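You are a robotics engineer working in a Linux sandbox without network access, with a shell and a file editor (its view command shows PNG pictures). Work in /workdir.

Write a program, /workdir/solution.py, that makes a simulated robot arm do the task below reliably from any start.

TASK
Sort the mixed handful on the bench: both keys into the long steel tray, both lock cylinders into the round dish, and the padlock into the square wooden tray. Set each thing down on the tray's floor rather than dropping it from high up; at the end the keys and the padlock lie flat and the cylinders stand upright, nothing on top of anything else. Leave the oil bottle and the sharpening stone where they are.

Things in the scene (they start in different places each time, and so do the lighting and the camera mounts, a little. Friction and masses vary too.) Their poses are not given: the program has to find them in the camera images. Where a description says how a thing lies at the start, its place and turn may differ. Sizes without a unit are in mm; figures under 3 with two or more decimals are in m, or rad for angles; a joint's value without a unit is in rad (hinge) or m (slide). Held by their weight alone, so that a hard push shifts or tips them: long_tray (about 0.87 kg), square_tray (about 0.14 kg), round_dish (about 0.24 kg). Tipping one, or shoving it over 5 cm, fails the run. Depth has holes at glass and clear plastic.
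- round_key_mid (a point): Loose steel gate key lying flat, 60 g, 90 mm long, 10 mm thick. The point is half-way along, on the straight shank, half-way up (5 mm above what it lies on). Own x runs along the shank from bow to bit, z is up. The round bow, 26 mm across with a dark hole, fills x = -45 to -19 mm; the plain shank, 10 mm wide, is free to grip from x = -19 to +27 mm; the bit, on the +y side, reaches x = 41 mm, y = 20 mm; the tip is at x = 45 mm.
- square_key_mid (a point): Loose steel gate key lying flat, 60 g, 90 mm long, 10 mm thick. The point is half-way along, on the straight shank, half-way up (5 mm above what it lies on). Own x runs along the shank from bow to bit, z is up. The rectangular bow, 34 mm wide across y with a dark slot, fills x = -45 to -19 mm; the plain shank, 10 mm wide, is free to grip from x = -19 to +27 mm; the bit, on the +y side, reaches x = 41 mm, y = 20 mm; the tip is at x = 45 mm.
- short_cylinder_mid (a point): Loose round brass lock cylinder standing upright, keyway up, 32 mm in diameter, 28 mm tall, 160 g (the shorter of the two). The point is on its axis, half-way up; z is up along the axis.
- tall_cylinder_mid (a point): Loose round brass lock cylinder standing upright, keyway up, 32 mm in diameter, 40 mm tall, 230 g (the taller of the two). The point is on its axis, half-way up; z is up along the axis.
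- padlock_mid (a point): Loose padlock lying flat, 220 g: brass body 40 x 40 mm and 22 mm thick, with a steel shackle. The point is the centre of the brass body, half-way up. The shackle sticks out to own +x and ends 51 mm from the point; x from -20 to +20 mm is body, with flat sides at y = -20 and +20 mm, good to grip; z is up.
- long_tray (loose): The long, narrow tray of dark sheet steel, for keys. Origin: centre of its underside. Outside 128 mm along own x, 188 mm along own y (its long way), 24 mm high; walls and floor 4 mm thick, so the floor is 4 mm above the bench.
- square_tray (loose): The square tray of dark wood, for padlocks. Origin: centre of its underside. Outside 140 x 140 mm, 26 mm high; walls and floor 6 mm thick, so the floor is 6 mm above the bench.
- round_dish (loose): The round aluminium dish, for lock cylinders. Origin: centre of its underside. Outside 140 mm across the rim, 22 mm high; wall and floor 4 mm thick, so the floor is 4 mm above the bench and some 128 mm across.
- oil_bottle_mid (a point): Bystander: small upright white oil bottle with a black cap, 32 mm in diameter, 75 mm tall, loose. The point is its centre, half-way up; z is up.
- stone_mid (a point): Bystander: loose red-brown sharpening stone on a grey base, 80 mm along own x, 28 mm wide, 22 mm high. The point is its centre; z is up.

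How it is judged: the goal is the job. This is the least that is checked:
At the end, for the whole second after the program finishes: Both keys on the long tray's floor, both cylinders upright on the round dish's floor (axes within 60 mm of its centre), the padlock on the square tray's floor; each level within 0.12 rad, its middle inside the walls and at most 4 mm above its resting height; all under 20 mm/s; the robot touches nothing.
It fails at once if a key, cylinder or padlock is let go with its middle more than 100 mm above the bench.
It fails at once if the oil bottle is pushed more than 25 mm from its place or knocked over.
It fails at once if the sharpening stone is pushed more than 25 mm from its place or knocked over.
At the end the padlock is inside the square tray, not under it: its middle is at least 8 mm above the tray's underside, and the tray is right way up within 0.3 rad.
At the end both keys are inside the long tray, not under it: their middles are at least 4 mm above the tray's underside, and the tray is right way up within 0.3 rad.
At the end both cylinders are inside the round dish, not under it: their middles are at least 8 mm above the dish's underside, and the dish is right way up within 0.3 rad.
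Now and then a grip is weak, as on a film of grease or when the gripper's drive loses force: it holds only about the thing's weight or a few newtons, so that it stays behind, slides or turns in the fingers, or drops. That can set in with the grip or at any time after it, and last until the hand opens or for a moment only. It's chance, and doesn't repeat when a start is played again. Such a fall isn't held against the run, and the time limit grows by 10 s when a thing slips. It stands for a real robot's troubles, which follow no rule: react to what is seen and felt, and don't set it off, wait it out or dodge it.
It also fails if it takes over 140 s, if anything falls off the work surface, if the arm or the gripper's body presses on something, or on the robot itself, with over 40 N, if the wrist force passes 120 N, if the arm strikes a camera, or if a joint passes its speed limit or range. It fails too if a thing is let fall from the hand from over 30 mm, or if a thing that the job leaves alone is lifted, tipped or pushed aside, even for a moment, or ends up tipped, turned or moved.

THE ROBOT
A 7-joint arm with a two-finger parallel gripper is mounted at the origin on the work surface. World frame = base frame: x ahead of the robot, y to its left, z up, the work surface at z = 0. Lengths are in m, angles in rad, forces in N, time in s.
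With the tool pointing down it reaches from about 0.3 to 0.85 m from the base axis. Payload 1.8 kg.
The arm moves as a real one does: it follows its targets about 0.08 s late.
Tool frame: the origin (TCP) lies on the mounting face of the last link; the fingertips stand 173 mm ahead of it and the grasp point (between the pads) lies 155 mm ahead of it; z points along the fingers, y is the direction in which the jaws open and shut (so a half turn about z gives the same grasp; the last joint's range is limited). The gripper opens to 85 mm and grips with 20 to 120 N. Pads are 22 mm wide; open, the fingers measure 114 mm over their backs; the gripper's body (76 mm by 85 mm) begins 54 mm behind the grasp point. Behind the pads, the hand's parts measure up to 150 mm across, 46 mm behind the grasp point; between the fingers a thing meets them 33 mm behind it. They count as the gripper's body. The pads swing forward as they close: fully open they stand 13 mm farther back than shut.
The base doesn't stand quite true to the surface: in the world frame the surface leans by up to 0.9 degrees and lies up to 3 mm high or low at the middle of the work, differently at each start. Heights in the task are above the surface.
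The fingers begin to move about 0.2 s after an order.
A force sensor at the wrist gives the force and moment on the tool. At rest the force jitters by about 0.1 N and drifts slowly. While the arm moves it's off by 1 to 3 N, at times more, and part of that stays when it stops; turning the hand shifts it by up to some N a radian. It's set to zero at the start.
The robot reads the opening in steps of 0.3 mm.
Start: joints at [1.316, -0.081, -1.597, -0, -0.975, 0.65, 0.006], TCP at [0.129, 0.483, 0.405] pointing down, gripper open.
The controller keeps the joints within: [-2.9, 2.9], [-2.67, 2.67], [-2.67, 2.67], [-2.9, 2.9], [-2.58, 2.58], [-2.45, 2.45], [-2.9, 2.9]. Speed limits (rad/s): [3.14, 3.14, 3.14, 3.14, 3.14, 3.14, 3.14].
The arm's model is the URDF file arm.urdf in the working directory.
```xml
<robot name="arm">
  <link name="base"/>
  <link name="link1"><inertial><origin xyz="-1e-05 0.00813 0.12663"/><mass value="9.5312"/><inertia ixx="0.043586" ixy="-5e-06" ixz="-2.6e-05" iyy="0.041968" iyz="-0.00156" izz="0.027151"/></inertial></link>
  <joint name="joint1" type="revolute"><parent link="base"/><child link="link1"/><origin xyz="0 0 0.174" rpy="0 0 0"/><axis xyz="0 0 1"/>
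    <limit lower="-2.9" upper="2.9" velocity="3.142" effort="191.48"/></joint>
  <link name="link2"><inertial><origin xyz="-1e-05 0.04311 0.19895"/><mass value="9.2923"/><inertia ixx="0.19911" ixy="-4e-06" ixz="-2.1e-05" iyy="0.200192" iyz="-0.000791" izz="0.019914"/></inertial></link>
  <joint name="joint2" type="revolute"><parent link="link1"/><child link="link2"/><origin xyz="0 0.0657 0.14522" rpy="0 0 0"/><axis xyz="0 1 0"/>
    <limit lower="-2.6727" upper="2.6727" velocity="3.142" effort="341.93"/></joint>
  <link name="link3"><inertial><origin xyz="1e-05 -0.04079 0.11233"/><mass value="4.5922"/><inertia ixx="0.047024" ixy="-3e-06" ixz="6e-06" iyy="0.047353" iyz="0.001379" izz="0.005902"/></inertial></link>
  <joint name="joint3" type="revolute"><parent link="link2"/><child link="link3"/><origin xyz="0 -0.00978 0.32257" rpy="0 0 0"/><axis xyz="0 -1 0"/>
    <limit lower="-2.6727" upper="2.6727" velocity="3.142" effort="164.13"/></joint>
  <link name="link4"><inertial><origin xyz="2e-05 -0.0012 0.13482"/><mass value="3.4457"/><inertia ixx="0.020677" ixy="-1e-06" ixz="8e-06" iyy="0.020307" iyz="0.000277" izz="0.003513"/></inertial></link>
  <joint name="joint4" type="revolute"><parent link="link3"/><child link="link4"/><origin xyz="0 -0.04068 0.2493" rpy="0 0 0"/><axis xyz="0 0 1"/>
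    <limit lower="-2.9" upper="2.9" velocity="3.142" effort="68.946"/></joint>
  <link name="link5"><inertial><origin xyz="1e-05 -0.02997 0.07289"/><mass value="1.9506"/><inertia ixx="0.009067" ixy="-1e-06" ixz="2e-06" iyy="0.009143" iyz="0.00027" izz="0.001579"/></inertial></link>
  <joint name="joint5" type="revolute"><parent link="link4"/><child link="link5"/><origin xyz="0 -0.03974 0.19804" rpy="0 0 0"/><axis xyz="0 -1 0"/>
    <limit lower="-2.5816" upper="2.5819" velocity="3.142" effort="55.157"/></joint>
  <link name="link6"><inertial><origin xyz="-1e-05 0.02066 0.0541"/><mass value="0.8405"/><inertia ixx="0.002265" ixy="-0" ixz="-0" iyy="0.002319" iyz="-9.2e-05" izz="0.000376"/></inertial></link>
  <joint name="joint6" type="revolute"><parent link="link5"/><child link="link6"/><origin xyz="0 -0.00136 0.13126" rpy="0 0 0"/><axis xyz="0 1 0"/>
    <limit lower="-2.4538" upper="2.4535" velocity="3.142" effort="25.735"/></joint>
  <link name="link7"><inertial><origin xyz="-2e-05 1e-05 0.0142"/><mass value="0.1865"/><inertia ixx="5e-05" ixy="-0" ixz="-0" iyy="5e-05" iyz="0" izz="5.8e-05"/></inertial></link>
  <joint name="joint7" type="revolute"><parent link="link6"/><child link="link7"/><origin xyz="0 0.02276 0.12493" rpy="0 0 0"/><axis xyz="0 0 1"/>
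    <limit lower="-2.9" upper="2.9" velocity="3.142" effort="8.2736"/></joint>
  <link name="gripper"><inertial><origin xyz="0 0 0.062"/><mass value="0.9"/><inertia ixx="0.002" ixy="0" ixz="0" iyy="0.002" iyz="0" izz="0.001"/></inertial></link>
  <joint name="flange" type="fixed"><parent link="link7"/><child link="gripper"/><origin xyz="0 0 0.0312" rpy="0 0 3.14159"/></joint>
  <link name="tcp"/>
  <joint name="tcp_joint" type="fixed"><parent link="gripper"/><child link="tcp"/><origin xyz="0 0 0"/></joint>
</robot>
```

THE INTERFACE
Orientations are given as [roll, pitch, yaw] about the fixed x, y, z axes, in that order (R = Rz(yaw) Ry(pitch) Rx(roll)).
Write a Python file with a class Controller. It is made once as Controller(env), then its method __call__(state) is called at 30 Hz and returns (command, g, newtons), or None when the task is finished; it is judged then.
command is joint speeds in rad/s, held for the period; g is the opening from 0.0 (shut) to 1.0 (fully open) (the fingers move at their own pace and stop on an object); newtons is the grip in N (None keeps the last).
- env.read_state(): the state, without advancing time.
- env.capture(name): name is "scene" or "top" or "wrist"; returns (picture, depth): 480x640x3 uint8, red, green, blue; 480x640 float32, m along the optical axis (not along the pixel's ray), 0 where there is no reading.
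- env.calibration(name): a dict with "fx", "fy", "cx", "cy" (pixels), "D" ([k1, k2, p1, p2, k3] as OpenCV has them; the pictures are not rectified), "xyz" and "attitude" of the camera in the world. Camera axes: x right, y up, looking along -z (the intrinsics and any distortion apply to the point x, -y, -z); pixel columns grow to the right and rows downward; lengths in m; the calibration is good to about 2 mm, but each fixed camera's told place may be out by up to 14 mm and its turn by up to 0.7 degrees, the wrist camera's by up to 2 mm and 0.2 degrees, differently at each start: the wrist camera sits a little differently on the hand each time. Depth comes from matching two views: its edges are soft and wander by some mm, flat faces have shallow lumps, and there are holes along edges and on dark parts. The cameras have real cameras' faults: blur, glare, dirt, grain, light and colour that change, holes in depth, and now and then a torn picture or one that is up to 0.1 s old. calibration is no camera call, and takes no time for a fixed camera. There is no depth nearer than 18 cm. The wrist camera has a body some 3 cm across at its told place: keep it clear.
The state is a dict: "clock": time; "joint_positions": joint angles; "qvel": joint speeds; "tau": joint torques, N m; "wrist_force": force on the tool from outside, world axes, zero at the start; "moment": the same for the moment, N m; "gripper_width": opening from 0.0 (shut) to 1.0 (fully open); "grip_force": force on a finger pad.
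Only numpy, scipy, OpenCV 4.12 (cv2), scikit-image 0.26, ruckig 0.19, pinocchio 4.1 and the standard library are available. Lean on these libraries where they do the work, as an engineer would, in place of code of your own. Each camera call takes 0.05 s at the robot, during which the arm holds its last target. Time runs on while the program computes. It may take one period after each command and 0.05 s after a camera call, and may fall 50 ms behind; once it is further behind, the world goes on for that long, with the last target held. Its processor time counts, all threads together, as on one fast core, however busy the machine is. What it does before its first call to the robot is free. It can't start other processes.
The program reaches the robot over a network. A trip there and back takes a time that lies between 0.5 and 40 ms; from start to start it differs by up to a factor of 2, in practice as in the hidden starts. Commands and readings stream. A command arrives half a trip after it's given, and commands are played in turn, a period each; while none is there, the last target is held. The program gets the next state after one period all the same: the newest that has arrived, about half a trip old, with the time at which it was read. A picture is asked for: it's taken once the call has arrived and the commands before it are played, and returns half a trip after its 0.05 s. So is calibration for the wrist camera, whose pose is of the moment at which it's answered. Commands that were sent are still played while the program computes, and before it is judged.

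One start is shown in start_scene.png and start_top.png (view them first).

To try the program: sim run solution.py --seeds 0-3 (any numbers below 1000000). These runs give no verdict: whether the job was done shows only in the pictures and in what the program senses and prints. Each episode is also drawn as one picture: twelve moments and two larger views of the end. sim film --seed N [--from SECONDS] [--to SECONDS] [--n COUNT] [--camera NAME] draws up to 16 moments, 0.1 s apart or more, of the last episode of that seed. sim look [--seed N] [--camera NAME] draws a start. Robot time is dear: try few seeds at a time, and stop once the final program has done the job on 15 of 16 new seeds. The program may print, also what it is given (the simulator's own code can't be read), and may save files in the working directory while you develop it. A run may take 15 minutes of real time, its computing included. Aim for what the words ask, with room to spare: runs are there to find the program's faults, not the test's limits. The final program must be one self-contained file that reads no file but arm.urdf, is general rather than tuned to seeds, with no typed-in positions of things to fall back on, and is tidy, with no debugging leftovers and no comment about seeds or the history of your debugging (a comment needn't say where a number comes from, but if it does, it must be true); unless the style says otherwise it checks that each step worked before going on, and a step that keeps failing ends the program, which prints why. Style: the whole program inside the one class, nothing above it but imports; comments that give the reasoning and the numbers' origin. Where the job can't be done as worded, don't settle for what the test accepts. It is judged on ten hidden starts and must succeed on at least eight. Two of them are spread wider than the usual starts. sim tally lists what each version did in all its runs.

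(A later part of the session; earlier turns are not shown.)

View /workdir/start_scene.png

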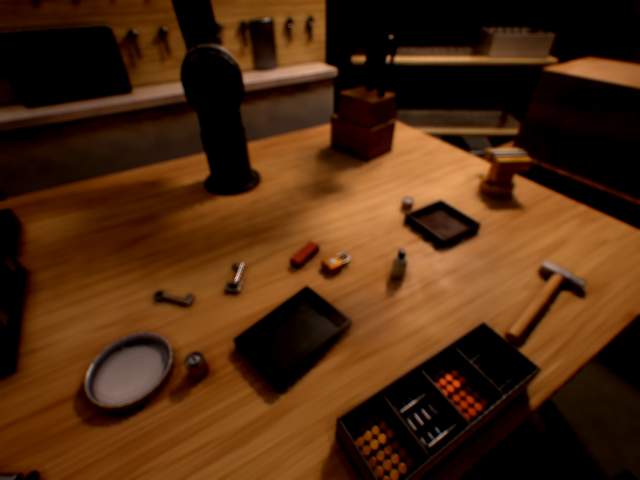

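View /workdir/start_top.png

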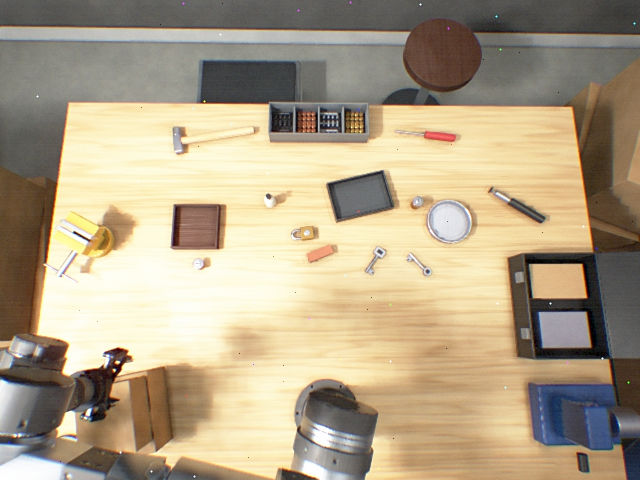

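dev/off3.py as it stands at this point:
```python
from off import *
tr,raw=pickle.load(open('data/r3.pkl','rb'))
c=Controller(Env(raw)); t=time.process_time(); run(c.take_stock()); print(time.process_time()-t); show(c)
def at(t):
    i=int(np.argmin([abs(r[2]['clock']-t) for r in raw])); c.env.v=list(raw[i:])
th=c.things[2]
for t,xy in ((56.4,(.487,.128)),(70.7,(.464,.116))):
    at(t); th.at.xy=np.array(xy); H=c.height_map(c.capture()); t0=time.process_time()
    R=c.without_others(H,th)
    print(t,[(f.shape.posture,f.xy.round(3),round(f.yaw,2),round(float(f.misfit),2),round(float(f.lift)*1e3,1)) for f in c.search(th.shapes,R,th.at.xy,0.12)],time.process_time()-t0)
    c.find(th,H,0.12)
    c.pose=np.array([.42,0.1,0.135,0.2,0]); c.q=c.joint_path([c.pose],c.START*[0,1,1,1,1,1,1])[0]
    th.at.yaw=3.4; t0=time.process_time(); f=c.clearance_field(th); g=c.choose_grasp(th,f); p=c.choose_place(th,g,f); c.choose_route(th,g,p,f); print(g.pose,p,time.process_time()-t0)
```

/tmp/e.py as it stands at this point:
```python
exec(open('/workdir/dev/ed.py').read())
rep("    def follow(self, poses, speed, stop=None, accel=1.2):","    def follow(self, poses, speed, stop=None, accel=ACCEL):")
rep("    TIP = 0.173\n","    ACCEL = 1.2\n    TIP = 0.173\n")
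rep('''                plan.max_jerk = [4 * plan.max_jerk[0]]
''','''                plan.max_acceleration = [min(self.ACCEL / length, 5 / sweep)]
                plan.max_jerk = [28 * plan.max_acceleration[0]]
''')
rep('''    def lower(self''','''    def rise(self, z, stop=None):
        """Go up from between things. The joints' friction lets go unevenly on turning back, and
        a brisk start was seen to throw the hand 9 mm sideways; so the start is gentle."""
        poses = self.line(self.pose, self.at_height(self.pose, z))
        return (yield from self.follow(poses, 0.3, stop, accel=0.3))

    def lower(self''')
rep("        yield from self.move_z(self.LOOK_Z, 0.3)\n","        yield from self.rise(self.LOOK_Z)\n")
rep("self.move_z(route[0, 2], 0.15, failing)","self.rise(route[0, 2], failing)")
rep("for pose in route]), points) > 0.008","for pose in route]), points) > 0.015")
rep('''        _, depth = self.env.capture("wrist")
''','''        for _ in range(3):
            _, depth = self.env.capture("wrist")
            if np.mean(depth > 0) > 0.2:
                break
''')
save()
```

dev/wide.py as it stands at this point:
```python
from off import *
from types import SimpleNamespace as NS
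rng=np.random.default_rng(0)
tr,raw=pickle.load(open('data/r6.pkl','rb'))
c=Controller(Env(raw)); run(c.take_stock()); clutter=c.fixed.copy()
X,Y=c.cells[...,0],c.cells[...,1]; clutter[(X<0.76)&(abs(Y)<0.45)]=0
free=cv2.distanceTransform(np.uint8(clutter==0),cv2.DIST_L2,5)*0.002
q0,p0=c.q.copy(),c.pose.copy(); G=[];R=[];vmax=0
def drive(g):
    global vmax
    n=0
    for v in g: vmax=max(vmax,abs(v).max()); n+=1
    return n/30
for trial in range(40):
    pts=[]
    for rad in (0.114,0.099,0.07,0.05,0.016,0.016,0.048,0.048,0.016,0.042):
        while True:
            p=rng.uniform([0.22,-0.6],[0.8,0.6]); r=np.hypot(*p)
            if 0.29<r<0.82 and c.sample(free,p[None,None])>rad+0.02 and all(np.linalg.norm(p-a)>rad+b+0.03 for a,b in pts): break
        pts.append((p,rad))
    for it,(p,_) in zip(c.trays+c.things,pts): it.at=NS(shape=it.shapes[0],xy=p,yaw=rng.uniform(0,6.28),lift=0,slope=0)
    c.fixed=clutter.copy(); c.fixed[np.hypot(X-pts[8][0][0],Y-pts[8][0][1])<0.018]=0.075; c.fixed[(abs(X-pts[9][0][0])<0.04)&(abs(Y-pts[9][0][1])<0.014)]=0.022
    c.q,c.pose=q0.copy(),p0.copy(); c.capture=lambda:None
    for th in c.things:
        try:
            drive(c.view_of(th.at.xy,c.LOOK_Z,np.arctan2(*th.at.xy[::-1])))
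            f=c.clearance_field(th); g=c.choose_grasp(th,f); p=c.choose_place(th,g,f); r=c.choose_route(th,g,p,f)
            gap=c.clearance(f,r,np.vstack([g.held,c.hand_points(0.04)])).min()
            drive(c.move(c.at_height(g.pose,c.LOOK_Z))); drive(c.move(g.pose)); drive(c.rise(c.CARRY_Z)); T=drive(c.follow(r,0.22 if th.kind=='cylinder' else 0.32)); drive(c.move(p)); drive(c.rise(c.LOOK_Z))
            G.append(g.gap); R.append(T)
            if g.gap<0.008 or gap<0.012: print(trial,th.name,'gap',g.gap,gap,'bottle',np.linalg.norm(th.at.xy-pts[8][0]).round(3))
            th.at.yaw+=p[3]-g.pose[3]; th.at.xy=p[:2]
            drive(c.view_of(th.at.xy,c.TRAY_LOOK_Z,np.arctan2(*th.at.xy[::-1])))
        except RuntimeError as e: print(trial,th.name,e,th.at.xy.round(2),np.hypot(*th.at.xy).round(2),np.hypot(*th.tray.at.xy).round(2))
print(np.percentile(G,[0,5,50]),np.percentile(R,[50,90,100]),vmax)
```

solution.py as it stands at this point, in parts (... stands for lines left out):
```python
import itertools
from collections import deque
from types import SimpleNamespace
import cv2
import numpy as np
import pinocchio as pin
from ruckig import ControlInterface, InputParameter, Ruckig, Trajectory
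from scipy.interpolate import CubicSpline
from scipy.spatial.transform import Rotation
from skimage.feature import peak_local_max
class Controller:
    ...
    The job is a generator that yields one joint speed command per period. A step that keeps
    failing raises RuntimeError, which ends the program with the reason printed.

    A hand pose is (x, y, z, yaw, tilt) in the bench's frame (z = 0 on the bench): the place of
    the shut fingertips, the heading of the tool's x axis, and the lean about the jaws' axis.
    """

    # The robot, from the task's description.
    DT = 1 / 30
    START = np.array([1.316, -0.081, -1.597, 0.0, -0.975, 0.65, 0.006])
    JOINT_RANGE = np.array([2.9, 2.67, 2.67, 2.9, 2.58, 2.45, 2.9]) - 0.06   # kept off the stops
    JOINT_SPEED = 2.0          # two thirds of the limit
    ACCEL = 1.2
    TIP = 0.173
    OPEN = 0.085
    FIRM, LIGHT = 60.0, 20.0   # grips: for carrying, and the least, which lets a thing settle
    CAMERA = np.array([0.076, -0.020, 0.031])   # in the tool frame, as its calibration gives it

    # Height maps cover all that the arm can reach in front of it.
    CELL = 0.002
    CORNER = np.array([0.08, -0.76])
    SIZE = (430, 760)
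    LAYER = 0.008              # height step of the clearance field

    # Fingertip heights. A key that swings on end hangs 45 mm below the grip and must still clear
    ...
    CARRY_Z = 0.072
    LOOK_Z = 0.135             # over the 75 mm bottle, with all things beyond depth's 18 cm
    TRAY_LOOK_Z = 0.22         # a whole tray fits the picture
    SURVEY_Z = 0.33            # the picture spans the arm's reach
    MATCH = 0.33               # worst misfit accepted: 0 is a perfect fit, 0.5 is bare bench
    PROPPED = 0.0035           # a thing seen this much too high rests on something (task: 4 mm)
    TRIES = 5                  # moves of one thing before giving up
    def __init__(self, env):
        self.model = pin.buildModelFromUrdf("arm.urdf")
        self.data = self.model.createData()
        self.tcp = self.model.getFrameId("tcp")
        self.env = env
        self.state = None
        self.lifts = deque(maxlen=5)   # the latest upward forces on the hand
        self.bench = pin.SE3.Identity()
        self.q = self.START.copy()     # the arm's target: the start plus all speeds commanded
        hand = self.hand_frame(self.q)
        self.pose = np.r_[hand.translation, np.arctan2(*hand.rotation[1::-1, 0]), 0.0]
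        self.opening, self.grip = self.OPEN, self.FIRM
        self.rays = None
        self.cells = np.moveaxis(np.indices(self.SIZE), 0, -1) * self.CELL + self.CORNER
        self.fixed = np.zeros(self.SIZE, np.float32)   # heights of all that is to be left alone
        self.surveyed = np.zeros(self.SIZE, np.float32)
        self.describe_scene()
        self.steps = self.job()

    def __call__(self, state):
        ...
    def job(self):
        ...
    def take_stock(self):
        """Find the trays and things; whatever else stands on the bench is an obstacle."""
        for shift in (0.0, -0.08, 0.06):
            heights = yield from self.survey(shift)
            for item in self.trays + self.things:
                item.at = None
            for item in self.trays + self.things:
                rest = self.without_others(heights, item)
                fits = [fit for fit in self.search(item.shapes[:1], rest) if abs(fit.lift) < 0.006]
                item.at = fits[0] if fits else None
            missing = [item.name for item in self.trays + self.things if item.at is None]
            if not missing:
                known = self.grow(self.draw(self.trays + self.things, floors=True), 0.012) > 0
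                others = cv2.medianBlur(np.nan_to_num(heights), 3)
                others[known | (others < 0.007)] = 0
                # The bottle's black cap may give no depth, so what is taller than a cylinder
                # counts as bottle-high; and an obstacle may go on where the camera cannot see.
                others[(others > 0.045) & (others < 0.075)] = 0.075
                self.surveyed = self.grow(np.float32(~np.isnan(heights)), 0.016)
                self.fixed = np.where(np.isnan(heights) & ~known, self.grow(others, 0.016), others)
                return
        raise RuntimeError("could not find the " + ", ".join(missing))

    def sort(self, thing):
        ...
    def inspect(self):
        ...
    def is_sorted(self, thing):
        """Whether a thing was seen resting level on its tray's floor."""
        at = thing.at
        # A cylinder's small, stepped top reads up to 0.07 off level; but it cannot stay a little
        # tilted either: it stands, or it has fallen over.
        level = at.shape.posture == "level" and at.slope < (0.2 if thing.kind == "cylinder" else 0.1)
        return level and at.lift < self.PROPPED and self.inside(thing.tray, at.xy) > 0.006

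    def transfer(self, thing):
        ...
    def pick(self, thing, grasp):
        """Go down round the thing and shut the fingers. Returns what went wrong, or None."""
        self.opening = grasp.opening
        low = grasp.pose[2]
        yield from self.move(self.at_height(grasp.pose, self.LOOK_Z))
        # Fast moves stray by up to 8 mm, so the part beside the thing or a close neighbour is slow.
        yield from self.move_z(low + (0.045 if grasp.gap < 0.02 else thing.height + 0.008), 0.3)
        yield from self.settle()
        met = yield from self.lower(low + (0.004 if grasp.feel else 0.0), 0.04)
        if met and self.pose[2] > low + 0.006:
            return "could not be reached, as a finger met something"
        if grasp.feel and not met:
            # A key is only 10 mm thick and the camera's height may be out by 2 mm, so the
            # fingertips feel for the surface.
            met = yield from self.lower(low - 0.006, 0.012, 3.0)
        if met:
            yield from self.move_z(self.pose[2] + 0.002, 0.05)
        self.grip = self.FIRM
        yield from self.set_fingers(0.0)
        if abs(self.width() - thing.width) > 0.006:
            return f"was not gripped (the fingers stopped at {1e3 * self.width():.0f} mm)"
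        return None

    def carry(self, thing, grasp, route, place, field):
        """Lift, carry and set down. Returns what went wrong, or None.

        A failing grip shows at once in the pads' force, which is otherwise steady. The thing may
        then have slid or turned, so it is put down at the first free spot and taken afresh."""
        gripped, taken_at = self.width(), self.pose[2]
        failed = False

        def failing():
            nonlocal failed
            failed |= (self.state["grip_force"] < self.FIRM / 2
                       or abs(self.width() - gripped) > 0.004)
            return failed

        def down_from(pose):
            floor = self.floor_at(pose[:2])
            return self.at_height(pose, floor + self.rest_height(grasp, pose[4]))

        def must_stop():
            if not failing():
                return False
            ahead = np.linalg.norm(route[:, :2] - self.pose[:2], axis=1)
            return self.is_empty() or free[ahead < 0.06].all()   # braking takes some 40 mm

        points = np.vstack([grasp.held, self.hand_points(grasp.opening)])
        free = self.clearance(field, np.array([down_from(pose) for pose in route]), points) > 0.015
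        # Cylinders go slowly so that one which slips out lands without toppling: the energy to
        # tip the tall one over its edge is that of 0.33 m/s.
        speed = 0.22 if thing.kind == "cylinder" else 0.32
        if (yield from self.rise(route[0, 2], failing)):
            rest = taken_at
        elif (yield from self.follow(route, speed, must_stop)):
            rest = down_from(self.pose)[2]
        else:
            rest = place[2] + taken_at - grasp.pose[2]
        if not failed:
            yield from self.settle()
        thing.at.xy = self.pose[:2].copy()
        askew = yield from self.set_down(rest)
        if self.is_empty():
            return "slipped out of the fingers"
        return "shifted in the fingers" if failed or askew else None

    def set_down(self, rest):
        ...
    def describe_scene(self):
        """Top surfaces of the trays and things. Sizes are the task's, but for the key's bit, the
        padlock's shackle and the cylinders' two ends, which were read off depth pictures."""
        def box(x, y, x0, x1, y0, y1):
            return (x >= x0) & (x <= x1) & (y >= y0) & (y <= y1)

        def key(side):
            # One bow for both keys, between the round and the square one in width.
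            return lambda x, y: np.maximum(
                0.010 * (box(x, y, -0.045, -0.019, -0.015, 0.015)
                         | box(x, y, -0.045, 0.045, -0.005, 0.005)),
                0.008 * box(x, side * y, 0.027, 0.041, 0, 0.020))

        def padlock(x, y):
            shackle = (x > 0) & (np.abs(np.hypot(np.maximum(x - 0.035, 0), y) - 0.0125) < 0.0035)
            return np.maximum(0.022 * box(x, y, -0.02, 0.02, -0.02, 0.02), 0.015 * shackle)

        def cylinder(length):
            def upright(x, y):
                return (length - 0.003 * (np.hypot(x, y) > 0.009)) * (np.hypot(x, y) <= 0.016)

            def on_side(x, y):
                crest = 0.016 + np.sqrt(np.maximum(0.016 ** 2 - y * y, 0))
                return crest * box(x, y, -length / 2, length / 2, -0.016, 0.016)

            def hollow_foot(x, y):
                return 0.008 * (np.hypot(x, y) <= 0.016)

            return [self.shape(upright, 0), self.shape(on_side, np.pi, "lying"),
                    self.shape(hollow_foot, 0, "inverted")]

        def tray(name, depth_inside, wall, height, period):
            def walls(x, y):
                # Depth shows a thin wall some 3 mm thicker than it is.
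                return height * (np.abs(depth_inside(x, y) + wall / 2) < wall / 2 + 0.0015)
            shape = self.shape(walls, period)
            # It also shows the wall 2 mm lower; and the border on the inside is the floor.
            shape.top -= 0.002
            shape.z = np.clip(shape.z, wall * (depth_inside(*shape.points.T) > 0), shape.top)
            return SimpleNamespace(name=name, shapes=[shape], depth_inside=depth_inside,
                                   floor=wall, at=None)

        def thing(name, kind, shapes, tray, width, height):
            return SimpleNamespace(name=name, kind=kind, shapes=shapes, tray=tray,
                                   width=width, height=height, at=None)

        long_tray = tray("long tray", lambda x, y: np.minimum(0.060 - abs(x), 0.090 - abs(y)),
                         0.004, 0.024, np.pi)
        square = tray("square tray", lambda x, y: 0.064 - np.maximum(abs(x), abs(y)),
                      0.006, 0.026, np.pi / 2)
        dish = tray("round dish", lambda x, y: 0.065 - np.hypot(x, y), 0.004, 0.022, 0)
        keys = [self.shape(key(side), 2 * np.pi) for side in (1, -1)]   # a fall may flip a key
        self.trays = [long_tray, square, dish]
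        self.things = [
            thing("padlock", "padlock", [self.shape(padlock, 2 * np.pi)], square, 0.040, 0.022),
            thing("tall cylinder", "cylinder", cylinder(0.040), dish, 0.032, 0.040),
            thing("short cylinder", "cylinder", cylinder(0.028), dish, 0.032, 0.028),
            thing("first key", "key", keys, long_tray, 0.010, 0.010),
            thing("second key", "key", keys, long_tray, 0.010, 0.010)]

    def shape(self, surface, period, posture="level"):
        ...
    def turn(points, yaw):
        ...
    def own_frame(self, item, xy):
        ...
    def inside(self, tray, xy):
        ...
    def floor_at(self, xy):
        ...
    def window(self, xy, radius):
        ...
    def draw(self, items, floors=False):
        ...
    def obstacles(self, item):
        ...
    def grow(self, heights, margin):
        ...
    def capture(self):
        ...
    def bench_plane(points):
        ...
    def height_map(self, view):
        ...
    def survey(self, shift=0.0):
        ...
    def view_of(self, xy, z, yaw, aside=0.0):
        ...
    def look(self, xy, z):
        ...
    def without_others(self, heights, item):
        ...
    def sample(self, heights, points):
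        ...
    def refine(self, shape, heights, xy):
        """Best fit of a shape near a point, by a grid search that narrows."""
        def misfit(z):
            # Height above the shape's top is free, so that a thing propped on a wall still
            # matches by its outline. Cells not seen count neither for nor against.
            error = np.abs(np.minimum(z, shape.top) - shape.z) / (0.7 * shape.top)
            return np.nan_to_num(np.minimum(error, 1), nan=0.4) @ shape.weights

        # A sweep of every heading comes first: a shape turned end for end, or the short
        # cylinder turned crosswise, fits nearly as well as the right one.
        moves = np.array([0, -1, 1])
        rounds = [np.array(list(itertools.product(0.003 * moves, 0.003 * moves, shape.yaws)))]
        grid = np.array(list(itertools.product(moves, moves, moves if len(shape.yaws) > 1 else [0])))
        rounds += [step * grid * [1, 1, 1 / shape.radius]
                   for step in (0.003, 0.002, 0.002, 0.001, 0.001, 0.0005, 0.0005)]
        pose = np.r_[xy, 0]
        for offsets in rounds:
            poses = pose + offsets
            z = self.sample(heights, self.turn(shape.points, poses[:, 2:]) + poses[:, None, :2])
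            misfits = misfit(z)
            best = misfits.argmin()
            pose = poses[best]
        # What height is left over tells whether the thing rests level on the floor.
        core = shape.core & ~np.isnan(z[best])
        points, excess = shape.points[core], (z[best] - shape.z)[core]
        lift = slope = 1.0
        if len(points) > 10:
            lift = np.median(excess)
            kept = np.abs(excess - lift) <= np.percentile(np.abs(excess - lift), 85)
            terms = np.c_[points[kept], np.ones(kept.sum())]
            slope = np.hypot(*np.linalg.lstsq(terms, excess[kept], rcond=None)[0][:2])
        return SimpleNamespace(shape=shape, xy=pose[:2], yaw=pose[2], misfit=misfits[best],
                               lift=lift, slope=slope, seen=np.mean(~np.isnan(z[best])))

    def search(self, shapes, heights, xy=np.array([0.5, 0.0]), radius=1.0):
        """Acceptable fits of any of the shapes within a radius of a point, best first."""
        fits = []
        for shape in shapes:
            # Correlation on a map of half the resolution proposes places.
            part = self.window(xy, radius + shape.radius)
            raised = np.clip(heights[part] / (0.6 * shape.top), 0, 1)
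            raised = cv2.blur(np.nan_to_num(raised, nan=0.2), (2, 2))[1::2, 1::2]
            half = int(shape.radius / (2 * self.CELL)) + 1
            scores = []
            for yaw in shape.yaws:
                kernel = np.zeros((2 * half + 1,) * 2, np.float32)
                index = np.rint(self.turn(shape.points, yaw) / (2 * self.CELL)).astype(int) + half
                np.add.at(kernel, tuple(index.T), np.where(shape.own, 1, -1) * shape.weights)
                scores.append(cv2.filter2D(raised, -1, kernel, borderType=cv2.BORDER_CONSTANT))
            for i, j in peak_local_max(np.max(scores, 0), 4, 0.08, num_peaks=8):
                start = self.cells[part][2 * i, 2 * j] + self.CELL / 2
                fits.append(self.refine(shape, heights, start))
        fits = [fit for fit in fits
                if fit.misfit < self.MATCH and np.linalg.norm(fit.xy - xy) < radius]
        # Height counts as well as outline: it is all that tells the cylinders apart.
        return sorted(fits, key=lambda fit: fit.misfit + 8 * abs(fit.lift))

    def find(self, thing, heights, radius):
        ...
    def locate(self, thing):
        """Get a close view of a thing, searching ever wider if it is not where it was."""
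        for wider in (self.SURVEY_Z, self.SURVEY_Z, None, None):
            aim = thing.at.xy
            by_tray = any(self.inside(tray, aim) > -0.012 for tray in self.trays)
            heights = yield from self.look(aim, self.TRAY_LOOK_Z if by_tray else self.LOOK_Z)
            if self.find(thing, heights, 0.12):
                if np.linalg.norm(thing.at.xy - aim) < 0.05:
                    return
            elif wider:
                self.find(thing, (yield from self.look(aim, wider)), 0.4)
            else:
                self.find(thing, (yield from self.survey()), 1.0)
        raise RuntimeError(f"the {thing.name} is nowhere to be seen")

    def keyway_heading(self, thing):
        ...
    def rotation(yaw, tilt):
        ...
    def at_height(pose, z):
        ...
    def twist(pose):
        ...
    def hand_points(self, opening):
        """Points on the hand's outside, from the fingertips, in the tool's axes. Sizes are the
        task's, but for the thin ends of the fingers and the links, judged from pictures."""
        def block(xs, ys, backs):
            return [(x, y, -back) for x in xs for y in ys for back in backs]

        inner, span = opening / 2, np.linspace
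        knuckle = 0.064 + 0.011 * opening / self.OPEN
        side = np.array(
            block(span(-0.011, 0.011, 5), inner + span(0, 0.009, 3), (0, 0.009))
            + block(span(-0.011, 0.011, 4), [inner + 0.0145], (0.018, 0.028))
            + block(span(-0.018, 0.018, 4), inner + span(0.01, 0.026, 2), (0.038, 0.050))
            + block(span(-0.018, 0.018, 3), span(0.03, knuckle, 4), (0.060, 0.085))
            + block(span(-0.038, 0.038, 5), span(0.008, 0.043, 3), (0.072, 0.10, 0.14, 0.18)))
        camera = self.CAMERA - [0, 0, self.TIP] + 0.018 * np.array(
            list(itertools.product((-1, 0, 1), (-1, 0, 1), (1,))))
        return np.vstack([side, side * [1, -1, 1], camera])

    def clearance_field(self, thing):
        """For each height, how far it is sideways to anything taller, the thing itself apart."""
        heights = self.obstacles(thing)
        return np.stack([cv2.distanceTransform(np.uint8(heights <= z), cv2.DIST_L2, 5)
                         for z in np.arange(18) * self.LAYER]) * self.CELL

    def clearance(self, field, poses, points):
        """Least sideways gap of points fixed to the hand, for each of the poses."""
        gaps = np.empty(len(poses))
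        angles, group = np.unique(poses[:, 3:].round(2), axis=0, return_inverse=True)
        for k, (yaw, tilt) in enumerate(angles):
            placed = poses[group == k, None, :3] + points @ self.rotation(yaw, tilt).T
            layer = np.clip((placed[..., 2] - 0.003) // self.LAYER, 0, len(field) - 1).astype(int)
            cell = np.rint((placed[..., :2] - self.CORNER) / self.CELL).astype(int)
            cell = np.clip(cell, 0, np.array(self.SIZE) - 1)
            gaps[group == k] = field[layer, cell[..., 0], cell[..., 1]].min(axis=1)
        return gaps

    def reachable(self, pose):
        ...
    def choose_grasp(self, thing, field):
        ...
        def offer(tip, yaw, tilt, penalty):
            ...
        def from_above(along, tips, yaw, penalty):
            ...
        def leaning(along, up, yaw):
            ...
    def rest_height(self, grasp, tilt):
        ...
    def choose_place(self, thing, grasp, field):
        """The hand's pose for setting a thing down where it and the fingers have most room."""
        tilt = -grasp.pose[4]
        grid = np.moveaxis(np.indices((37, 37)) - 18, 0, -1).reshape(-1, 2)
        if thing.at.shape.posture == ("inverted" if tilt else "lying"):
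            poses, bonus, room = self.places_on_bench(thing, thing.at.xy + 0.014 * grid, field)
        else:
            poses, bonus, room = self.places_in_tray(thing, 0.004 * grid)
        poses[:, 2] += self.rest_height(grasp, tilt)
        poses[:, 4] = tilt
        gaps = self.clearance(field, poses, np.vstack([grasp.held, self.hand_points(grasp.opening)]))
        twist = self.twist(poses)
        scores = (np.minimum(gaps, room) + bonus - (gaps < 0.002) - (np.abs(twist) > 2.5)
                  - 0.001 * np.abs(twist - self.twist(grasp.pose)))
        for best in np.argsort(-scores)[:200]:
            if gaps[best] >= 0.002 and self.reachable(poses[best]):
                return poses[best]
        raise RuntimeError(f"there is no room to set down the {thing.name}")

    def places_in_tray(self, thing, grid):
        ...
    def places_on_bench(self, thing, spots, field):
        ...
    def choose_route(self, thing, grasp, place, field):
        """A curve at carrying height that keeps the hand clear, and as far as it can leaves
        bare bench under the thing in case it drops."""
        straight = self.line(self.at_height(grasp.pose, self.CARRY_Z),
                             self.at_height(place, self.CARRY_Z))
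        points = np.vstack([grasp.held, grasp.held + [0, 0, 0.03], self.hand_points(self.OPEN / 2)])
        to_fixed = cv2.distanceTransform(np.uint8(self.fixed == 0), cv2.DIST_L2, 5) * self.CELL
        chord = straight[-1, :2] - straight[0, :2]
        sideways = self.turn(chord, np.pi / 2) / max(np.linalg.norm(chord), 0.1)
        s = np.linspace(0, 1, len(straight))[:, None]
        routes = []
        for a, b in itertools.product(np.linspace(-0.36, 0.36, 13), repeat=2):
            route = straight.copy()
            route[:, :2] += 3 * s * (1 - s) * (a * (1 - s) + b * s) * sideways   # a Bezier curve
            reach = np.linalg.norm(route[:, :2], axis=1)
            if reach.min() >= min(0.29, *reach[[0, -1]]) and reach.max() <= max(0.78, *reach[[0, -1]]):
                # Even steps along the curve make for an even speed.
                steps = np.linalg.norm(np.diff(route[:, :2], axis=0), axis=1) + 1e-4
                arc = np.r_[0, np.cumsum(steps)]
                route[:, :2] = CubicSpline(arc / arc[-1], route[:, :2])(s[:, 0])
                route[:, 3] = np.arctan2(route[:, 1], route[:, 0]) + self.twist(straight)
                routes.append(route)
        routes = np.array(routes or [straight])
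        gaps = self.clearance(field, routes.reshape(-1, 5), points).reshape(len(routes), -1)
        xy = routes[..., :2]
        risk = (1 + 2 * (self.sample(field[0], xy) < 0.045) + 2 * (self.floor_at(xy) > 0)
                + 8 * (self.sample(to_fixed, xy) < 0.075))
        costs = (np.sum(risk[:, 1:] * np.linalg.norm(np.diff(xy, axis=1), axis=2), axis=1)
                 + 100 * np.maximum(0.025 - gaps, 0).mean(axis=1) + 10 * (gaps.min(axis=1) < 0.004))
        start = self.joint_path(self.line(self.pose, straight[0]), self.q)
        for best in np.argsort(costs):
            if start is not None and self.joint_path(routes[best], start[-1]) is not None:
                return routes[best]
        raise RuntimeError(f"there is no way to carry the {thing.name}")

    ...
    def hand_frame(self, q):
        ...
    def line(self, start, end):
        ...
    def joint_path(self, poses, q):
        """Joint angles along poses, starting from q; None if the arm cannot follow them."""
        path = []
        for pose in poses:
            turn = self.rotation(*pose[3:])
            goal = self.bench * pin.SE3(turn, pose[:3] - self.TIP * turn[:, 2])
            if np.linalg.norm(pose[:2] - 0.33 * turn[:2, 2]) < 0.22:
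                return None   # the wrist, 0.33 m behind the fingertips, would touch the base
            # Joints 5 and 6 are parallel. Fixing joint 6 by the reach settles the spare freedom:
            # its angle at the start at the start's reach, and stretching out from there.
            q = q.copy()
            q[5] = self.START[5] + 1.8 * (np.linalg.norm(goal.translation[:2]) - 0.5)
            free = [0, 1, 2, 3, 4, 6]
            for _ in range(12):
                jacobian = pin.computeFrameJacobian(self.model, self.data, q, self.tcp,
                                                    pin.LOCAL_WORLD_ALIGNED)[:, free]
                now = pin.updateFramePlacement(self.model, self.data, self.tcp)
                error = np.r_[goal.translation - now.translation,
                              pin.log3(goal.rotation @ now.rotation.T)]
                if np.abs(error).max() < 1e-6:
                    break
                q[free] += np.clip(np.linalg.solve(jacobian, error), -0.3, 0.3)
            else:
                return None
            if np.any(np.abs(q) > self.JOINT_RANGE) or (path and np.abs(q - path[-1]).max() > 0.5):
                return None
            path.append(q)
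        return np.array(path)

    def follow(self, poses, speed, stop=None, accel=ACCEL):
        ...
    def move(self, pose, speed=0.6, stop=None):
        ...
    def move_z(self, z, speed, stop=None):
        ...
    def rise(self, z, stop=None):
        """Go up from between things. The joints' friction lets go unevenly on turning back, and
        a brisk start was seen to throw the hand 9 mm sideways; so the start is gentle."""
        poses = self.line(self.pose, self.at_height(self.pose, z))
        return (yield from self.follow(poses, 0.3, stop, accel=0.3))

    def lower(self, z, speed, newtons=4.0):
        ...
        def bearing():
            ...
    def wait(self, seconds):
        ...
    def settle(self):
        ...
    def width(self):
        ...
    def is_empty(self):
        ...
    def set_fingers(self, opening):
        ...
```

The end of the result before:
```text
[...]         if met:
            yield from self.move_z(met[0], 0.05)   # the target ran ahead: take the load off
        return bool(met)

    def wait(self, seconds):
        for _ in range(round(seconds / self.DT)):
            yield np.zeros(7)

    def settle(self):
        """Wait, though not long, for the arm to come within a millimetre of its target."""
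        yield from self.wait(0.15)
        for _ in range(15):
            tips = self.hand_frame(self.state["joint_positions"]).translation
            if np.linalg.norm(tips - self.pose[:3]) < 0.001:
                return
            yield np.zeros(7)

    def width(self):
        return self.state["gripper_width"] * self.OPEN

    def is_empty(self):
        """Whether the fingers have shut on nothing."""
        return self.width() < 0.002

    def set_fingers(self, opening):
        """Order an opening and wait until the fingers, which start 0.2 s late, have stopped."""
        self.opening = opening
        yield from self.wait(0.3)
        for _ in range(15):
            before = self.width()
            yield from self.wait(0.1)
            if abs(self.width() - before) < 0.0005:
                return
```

```bash
cd /workdir; cat > /tmp/e.py <<'E'
exec(open('/workdir/dev/ed.py').read())
block("    # The robot, from","    # Height maps cover",'''    # The robot, from the task's description; the joints are kept 0.06 rad off their stops.
    DT = 1 / 30
    START = np.array([1.316, -0.081, -1.597, 0.0, -0.975, 0.65, 0.006])
    JOINT_RANGE = np.array([2.9, 2.67, 2.67, 2.9, 2.58, 2.45, 2.9]) - 0.06
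    TIP = 0.173
    OPEN = 0.085
    CAMERA = np.array([0.076, -0.020, 0.031])   # in the tool frame, as its calibration gives it

    JOINT_SPEED = 2.0          # under two thirds of the limit
    ACCEL = 1.2                # of the hand, m/s^2
    FIRM, LIGHT = 60.0, 20.0   # grips: for carrying, and the least, which lets a thing settle

''')
rep('''        level = at.shape.posture == "level" and at.slope < (0.2 if thing.kind == "cylinder" else 0.1)
        return level and at.lift < self.PROPPED and self.inside(thing.tray, at.xy) > 0.006
''','''        level = at.slope < (0.2 if thing.kind == "cylinder" else 0.1)
        return (at.shape.posture == "level" and level and at.lift < self.PROPPED
                and self.inside(thing.tray, at.xy) > 0.006)
''')
rep("# Fast moves stray by up to 8 mm, so the part beside the thing or a close neighbour is slow.","# Fast moves stray by several mm, so the part beside the thing or a neighbour is slow.")
rep("# braking takes some 40 mm","# braking takes some 50 mm")
rep('''        # Cylinders go slowly so that one which slips out lands without toppling: the energy to
        # tip the tall one over its edge is that of 0.33 m/s.''','''        # Cylinders go slowly so that one which slips out is unlikely to topple: the energy to
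        # tip the tall one over its edge is that of 0.33 m/s.''')
rep('''        dish = tray(''','''        # The dish's inner radius is 64 mm at the floor and 66 mm at the rim.
        dish = tray(''')
rep('''        grid = np.array(list(itertools.product(moves, moves, moves if len(shape.yaws) > 1 else [0])))
''','''        turns = moves if len(shape.yaws) > 1 else [0]
        grid = np.array(list(itertools.product(moves, moves, turns)))
''')
rep("def search(self, shapes, heights, xy=np.array([0.5, 0.0]), radius=1.0):","def search(self, shapes, heights, xy, radius):")
rep('''                fits = [fit for fit in self.search(item.shapes[:1], rest) if abs(fit.lift) < 0.006]
''','''                # At the start everything rests level on the bench, within a metre of the base.
                fits = [fit for fit in self.search(item.shapes[:1], rest, np.zeros(2), 1.0)
                        if abs(fit.lift) < 0.006]
''')
rep("(yield from self.survey()), 1.0)","(yield from self.survey()), 1.5)")
rep('''        gaps = self.clearance(field, poses, np.vstack([grasp.held, self.hand_points(grasp.opening)]))
''','''        points = np.vstack([grasp.held, self.hand_points(grasp.opening)])
        gaps = self.clearance(field, poses, points)
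''')
rep('''            if reach.min() >= min(0.29, *reach[[0, -1]]) and reach.max() <= max(0.78, *reach[[0, -1]]):
''','''            ends = reach[[0, -1]]
            if min(0.29, *ends) <= reach.min() and reach.max() <= max(0.78, *ends):
''')
rep('''        xy = routes[..., :2]
''','''        # A metre over a tray or past another thing counts threefold, past a bystander far more.
        xy = routes[..., :2]
''')
rep("a brisk start was seen to throw the hand 9 mm sideways; so the start is gentle.","a brisk start throws the hand up to 9 mm sideways; so the start is gentle.")
rep('''            # its angle at the start at the start's reach, and stretching out from there.''','''            # it has its starting angle at the starting reach, 0.5 m, and opens out with reach.''')
rep('''        self.surveyed = np.zeros(self.SIZE, np.float32)
''','''        self.surveyed = np.zeros(self.SIZE, np.float32)   # 1 where the first survey saw
''')
rep('''        def thing(name, kind, shapes, tray, width, height):
''','''        # An item's shapes are the ways it can lie, the usual one first; `at` is its latest fit.
        def thing(name, kind, shapes, tray, width, height):
''')
save()
E
python3 /tmp/e.py; awk 'length>100{print FNR": "length}' solution.py; python3 dev/off3.py | head -3; sim run solution.py --seeds 100-103
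```

```text
1.5605345410000002
long tray [ 0.5555 -0.4405] yaw 3.03 mis 0.238 lift -1.2 slope 0.004 seen 0.68
square tray [ 0.695 -0.082] yaw 1.36 mis 0.215 lift 0.7 slope 0.005 seen 0.71
seed 100: ran (119.2 s, 6.36 s of it while the program computed)
  peaks (forces smoothed over 0.04 s; joint_speed as a share of its limit): {'wrist_N': 21.5, 'joint_speed': 0.64}
  printed:
    19.2 s: the second key shifted in the fingers; looking again.
    28.1 s: the second key shifted in the fingers; looking again.
    52.4 s: the short cylinder shifted in the fingers; looking again.
    Done: all five things were seen resting in their trays.
seed 101: ran (101.05 s, 5.38 s of it while the program computed)
  peaks (forces smoothed over 0.04 s; joint_speed as a share of its limit): {'wrist_N': 19.6, 'joint_speed': 0.64}
  printed:
    34.8 s: the padlock shifted in the fingers; looking again.
    Done: all five things were seen resting in their trays.
seed 102: ran (93.45 s, 5.6 s of it while the program computed)
  peaks (forces smoothed over 0.04 s; joint_speed as a share of its limit): {'wrist_N': 18.96, 'joint_speed': 0.64}
  printed:
    59.3 s: the second key shifted in the fingers; looking again.
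    Done: all five things were seen resting in their trays.
seed 103: ran (93.52 s, 5.09 s of it while the program computed)
  peaks (forces smoothed over 0.04 s; joint_speed as a share of its limit): {'wrist_N': 18.13, 'joint_speed': 0.64}
  printed:
    Done: all five things were seen resting in their trays.
seed 100 drawn, picture: /workdir/pics/film_16_100.png
seed 101 drawn, picture: /workdir/pics/film_16_101.png
seed 102 drawn, picture: /workdir/pics/film_16_102.png
seed 103 drawn, picture: /workdir/pics/film_16_103.png
4 run
```

```bash
cd /workdir; cat > dev/ends.py <<'E'
import cv2,sys,glob,numpy as np,os
rows=[]
for s in sys.argv[1:]:
    f=max(glob.glob(f'pics/film_*_{s}.png'),key=os.path.getmtime); im=cv2.imread(f)
    os.system(f'sim film --seed {s} --from 0 --to 0.1 --n 1 --camera top > /tmp/o.txt'); p=open('/tmp/o.txt').read().split()[-1]; st=cv2.imread(p)
    h,w=st.shape[:2]; st=cv2.resize(st,(600,450)) if w<1.5*h else cv2.resize(st[:,:int(h*4/3)],(600,450))
    z=lambda a:cv2.resize(a[90:330,110:510],None,fx=1.875,fy=1.875,interpolation=cv2.INTER_CUBIC)
    r=np.hstack([z(st),z(im[675:,600:]),im[675:,:600]]); cv2.putText(r,s,(5,30),0,1,(0,0,255),2); rows.append(r)
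cv2.imwrite('m.png',np.vstack(rows))
E
python3 dev/ends.py 100 101 102 103; cat /tmp/o.txt
```

View /workdir/m.png

```text
picture: /workdir/pics/part_3_103.png
```

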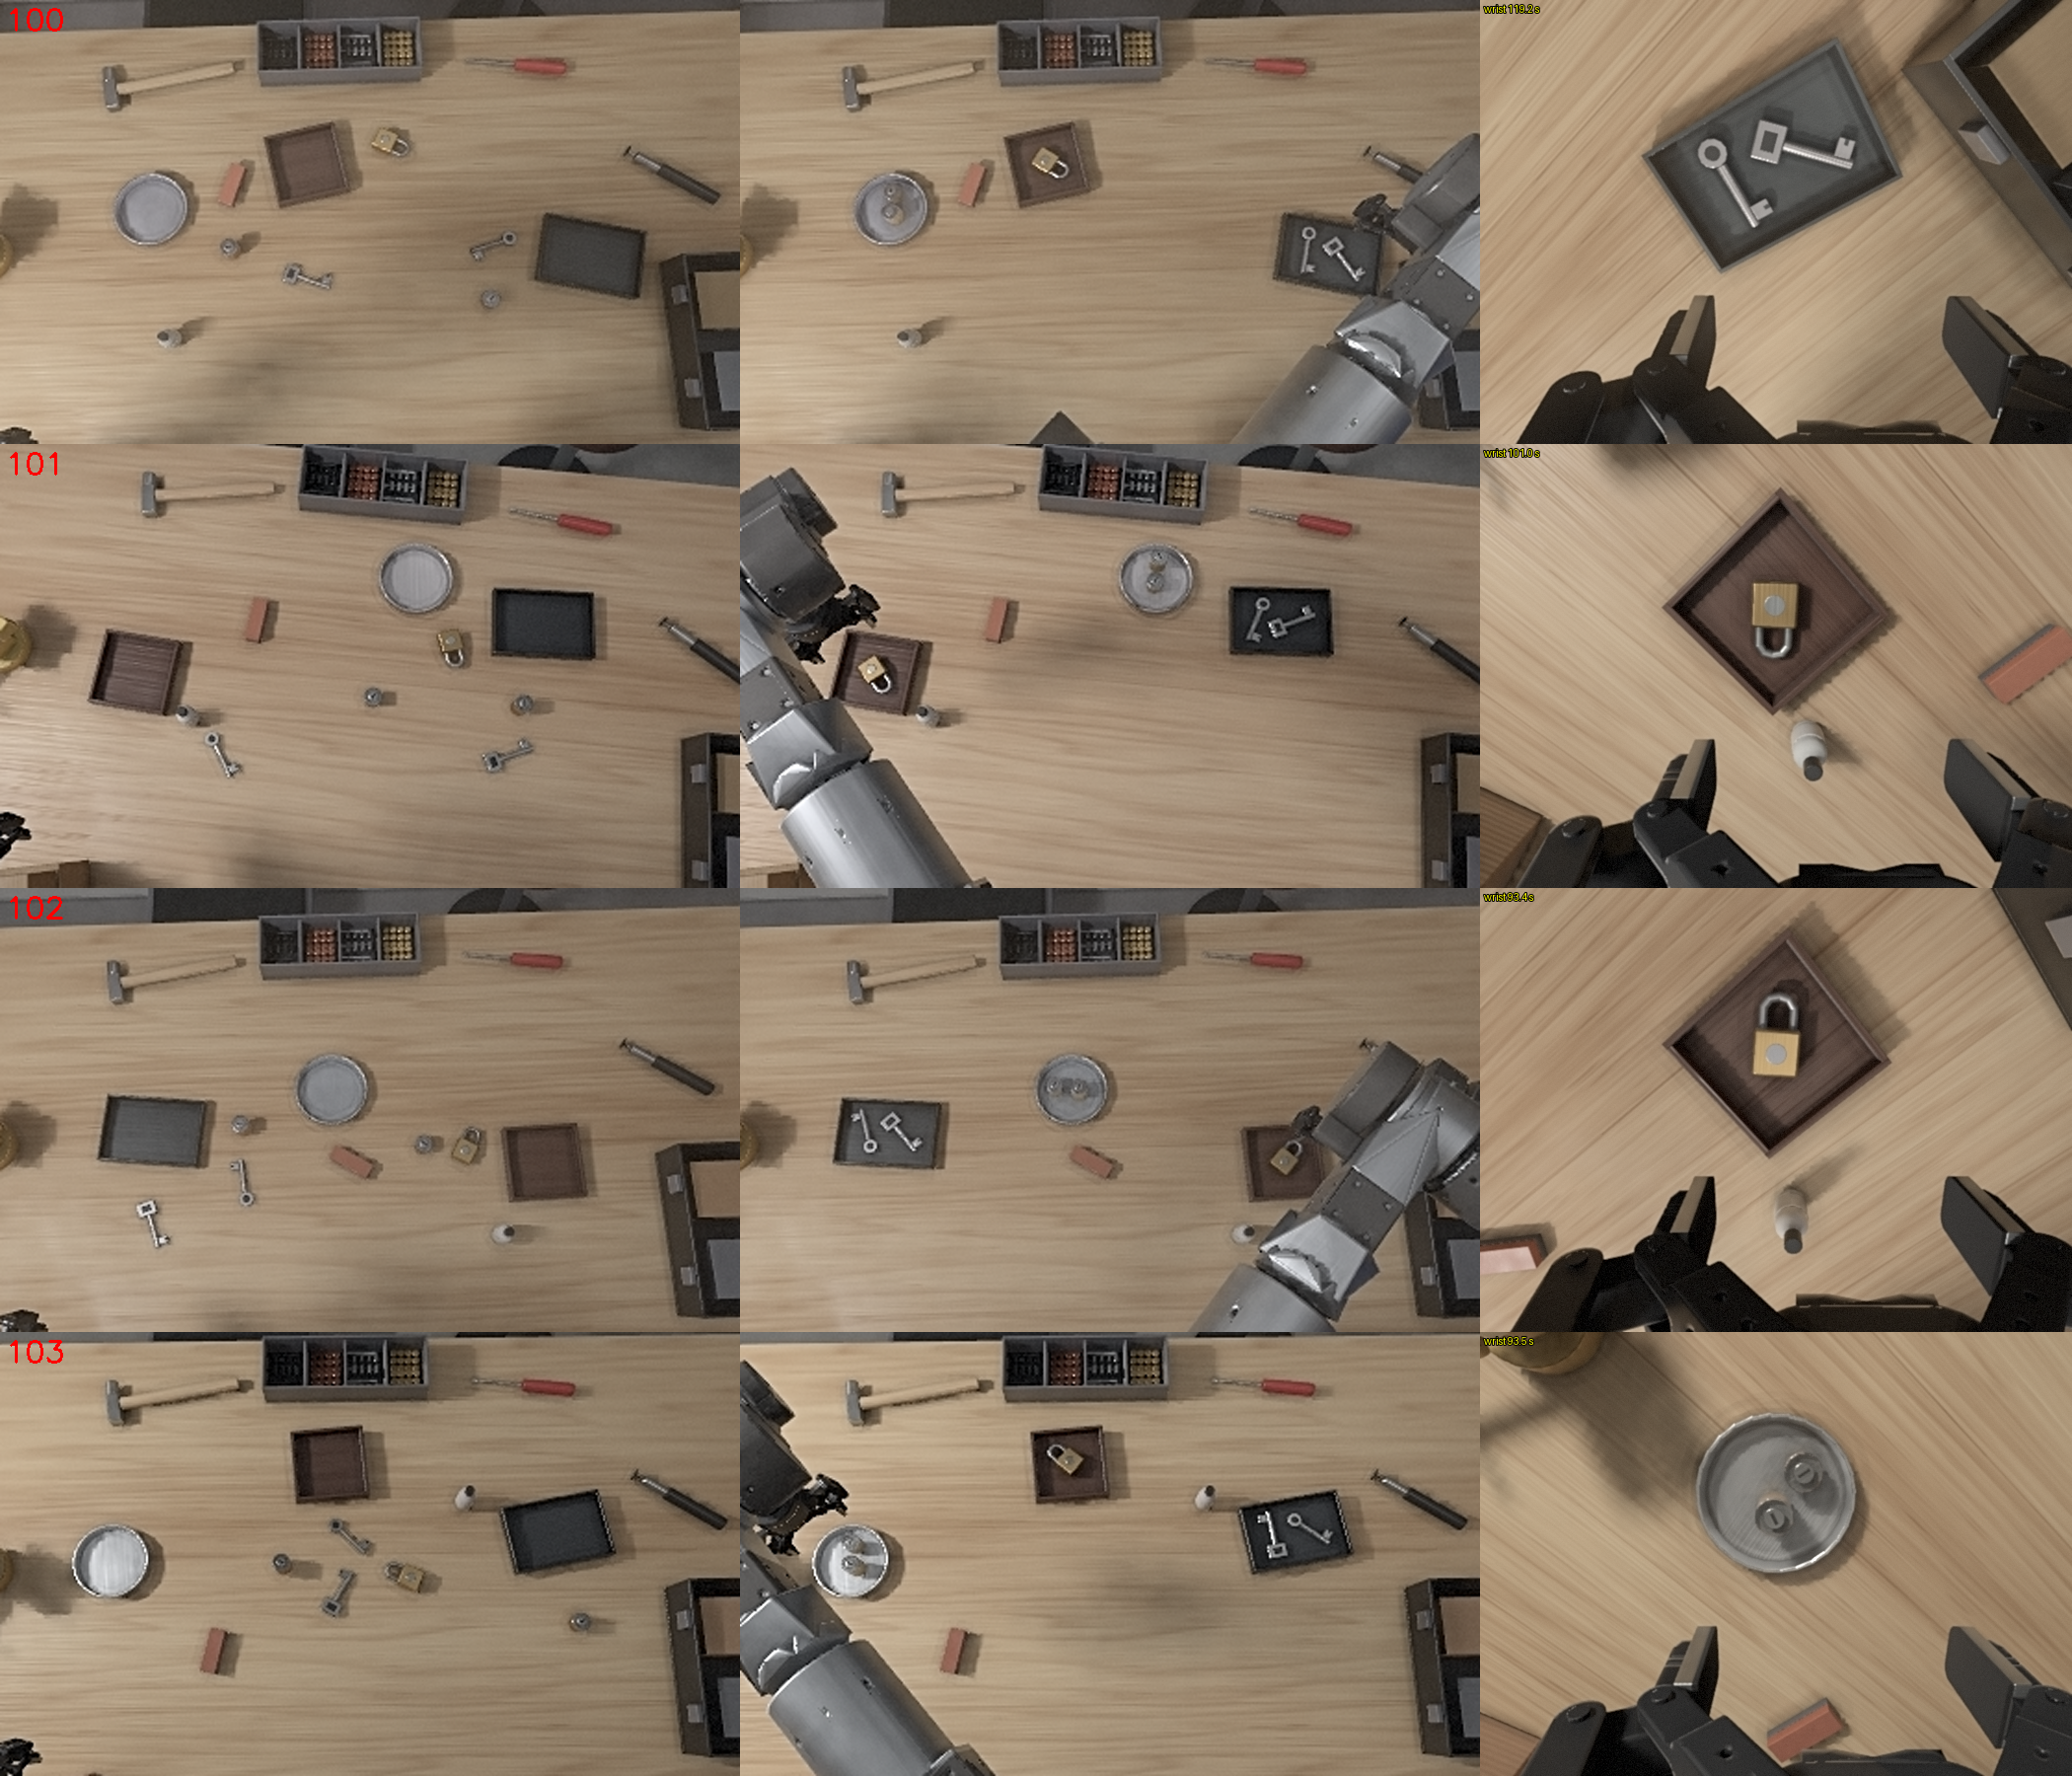

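```bash
cd /workdir; cat > /tmp/e.py <<'E'
exec(open('/workdir/dev/ed.py').read())
block('''        """Points on the hand's outside''',"        camera = self.CAMERA -",'''        """Points on the hand's outside, from the fingertips, in the tool's axes. The task's sizes
        put a finger's back 14.5 mm and its widest link 33 mm outside the pad; the thin tip, the
        links' depth and the knuckles, which stay about 68 mm out, are estimates."""
        def block(xs, ys, backs):
            return [(x, y, -back) for x in xs for y in ys for back in backs]

        inner, span = opening / 2, np.linspace
        link, knuckle = inner + 0.033, max(inner + 0.033, 0.068)
        side = np.array(
            block(span(-0.011, 0.011, 5), inner + span(0, 0.009, 3), (0, 0.009))
            + block(span(-0.011, 0.011, 4), [inner + 0.0145], (0.018, 0.028))
            + block(span(-0.018, 0.018, 4), inner + span(0.01, 0.024, 2), (0.036,))
            + block(span(-0.018, 0.018, 4), span(inner, link, 3), (0.044, 0.056))
            + block(span(-0.018, 0.018, 4), [(link + knuckle) / 2], (0.070,))
            + block(span(-0.018, 0.018, 4), [knuckle], (0.090,))
            + block(span(-0.038, 0.038, 5), span(0.008, 0.043, 3), (0.072, 0.10, 0.14, 0.18)))
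''')
block('''        """For each height, how far''',"    def clearance(self",'''        """For each height, how far it is sideways to anything taller, the thing itself apart.
        It is negative inside an obstacle, so that even poses without room can be ranked."""
        def depth_in(region):
            return np.minimum(cv2.distanceTransform(np.uint8(region), cv2.DIST_L2, 5), 500)

        heights = self.obstacles(thing)
        return self.CELL * np.stack([depth_in(heights <= z) - depth_in(heights > z)
                                     for z in np.arange(18) * self.LAYER])

''')
save()
E
python3 /tmp/e.py; sed -e 's/rad+b+0.03/rad+b+0.015/; s/p=rng.uniform(\[0.22,-0.6\],\[0.8,0.6\]);/p=rng.uniform([0.22,-0.6],[0.8,0.6]) if len(pts)!=8 or rng.random()<0.002 else pts[rng.integers(3,8)][0]+c.turn(np.array([0.085,0]),rng.uniform(0,6.28));/' dev/wide.py > dev/tight.py; python3 dev/tight.py; python3 dev/off3.py | tail -1
```

```text
2 padlock gap 0.004393800161778927 0.03475659713149071 bottle 0.085
3 padlock gap 0.004393800161778927 0.03839379921555519 bottle 0.085
22 padlock gap 0.004393800161778927 0.036356594413518906 bottle 0.085
32 padlock gap 0.006000000052154064 0.036362797021865845 bottle 0.085
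[0.0043938  0.012      0.06474109] [2.1        3.60666667 5.13333333] 1.9999999976477212
[ 0.464       0.116       0.007       6.54159265 -0.        ] [0.45       0.116      0.007      1.82308175 0.        ] 0.4573371909999997
```

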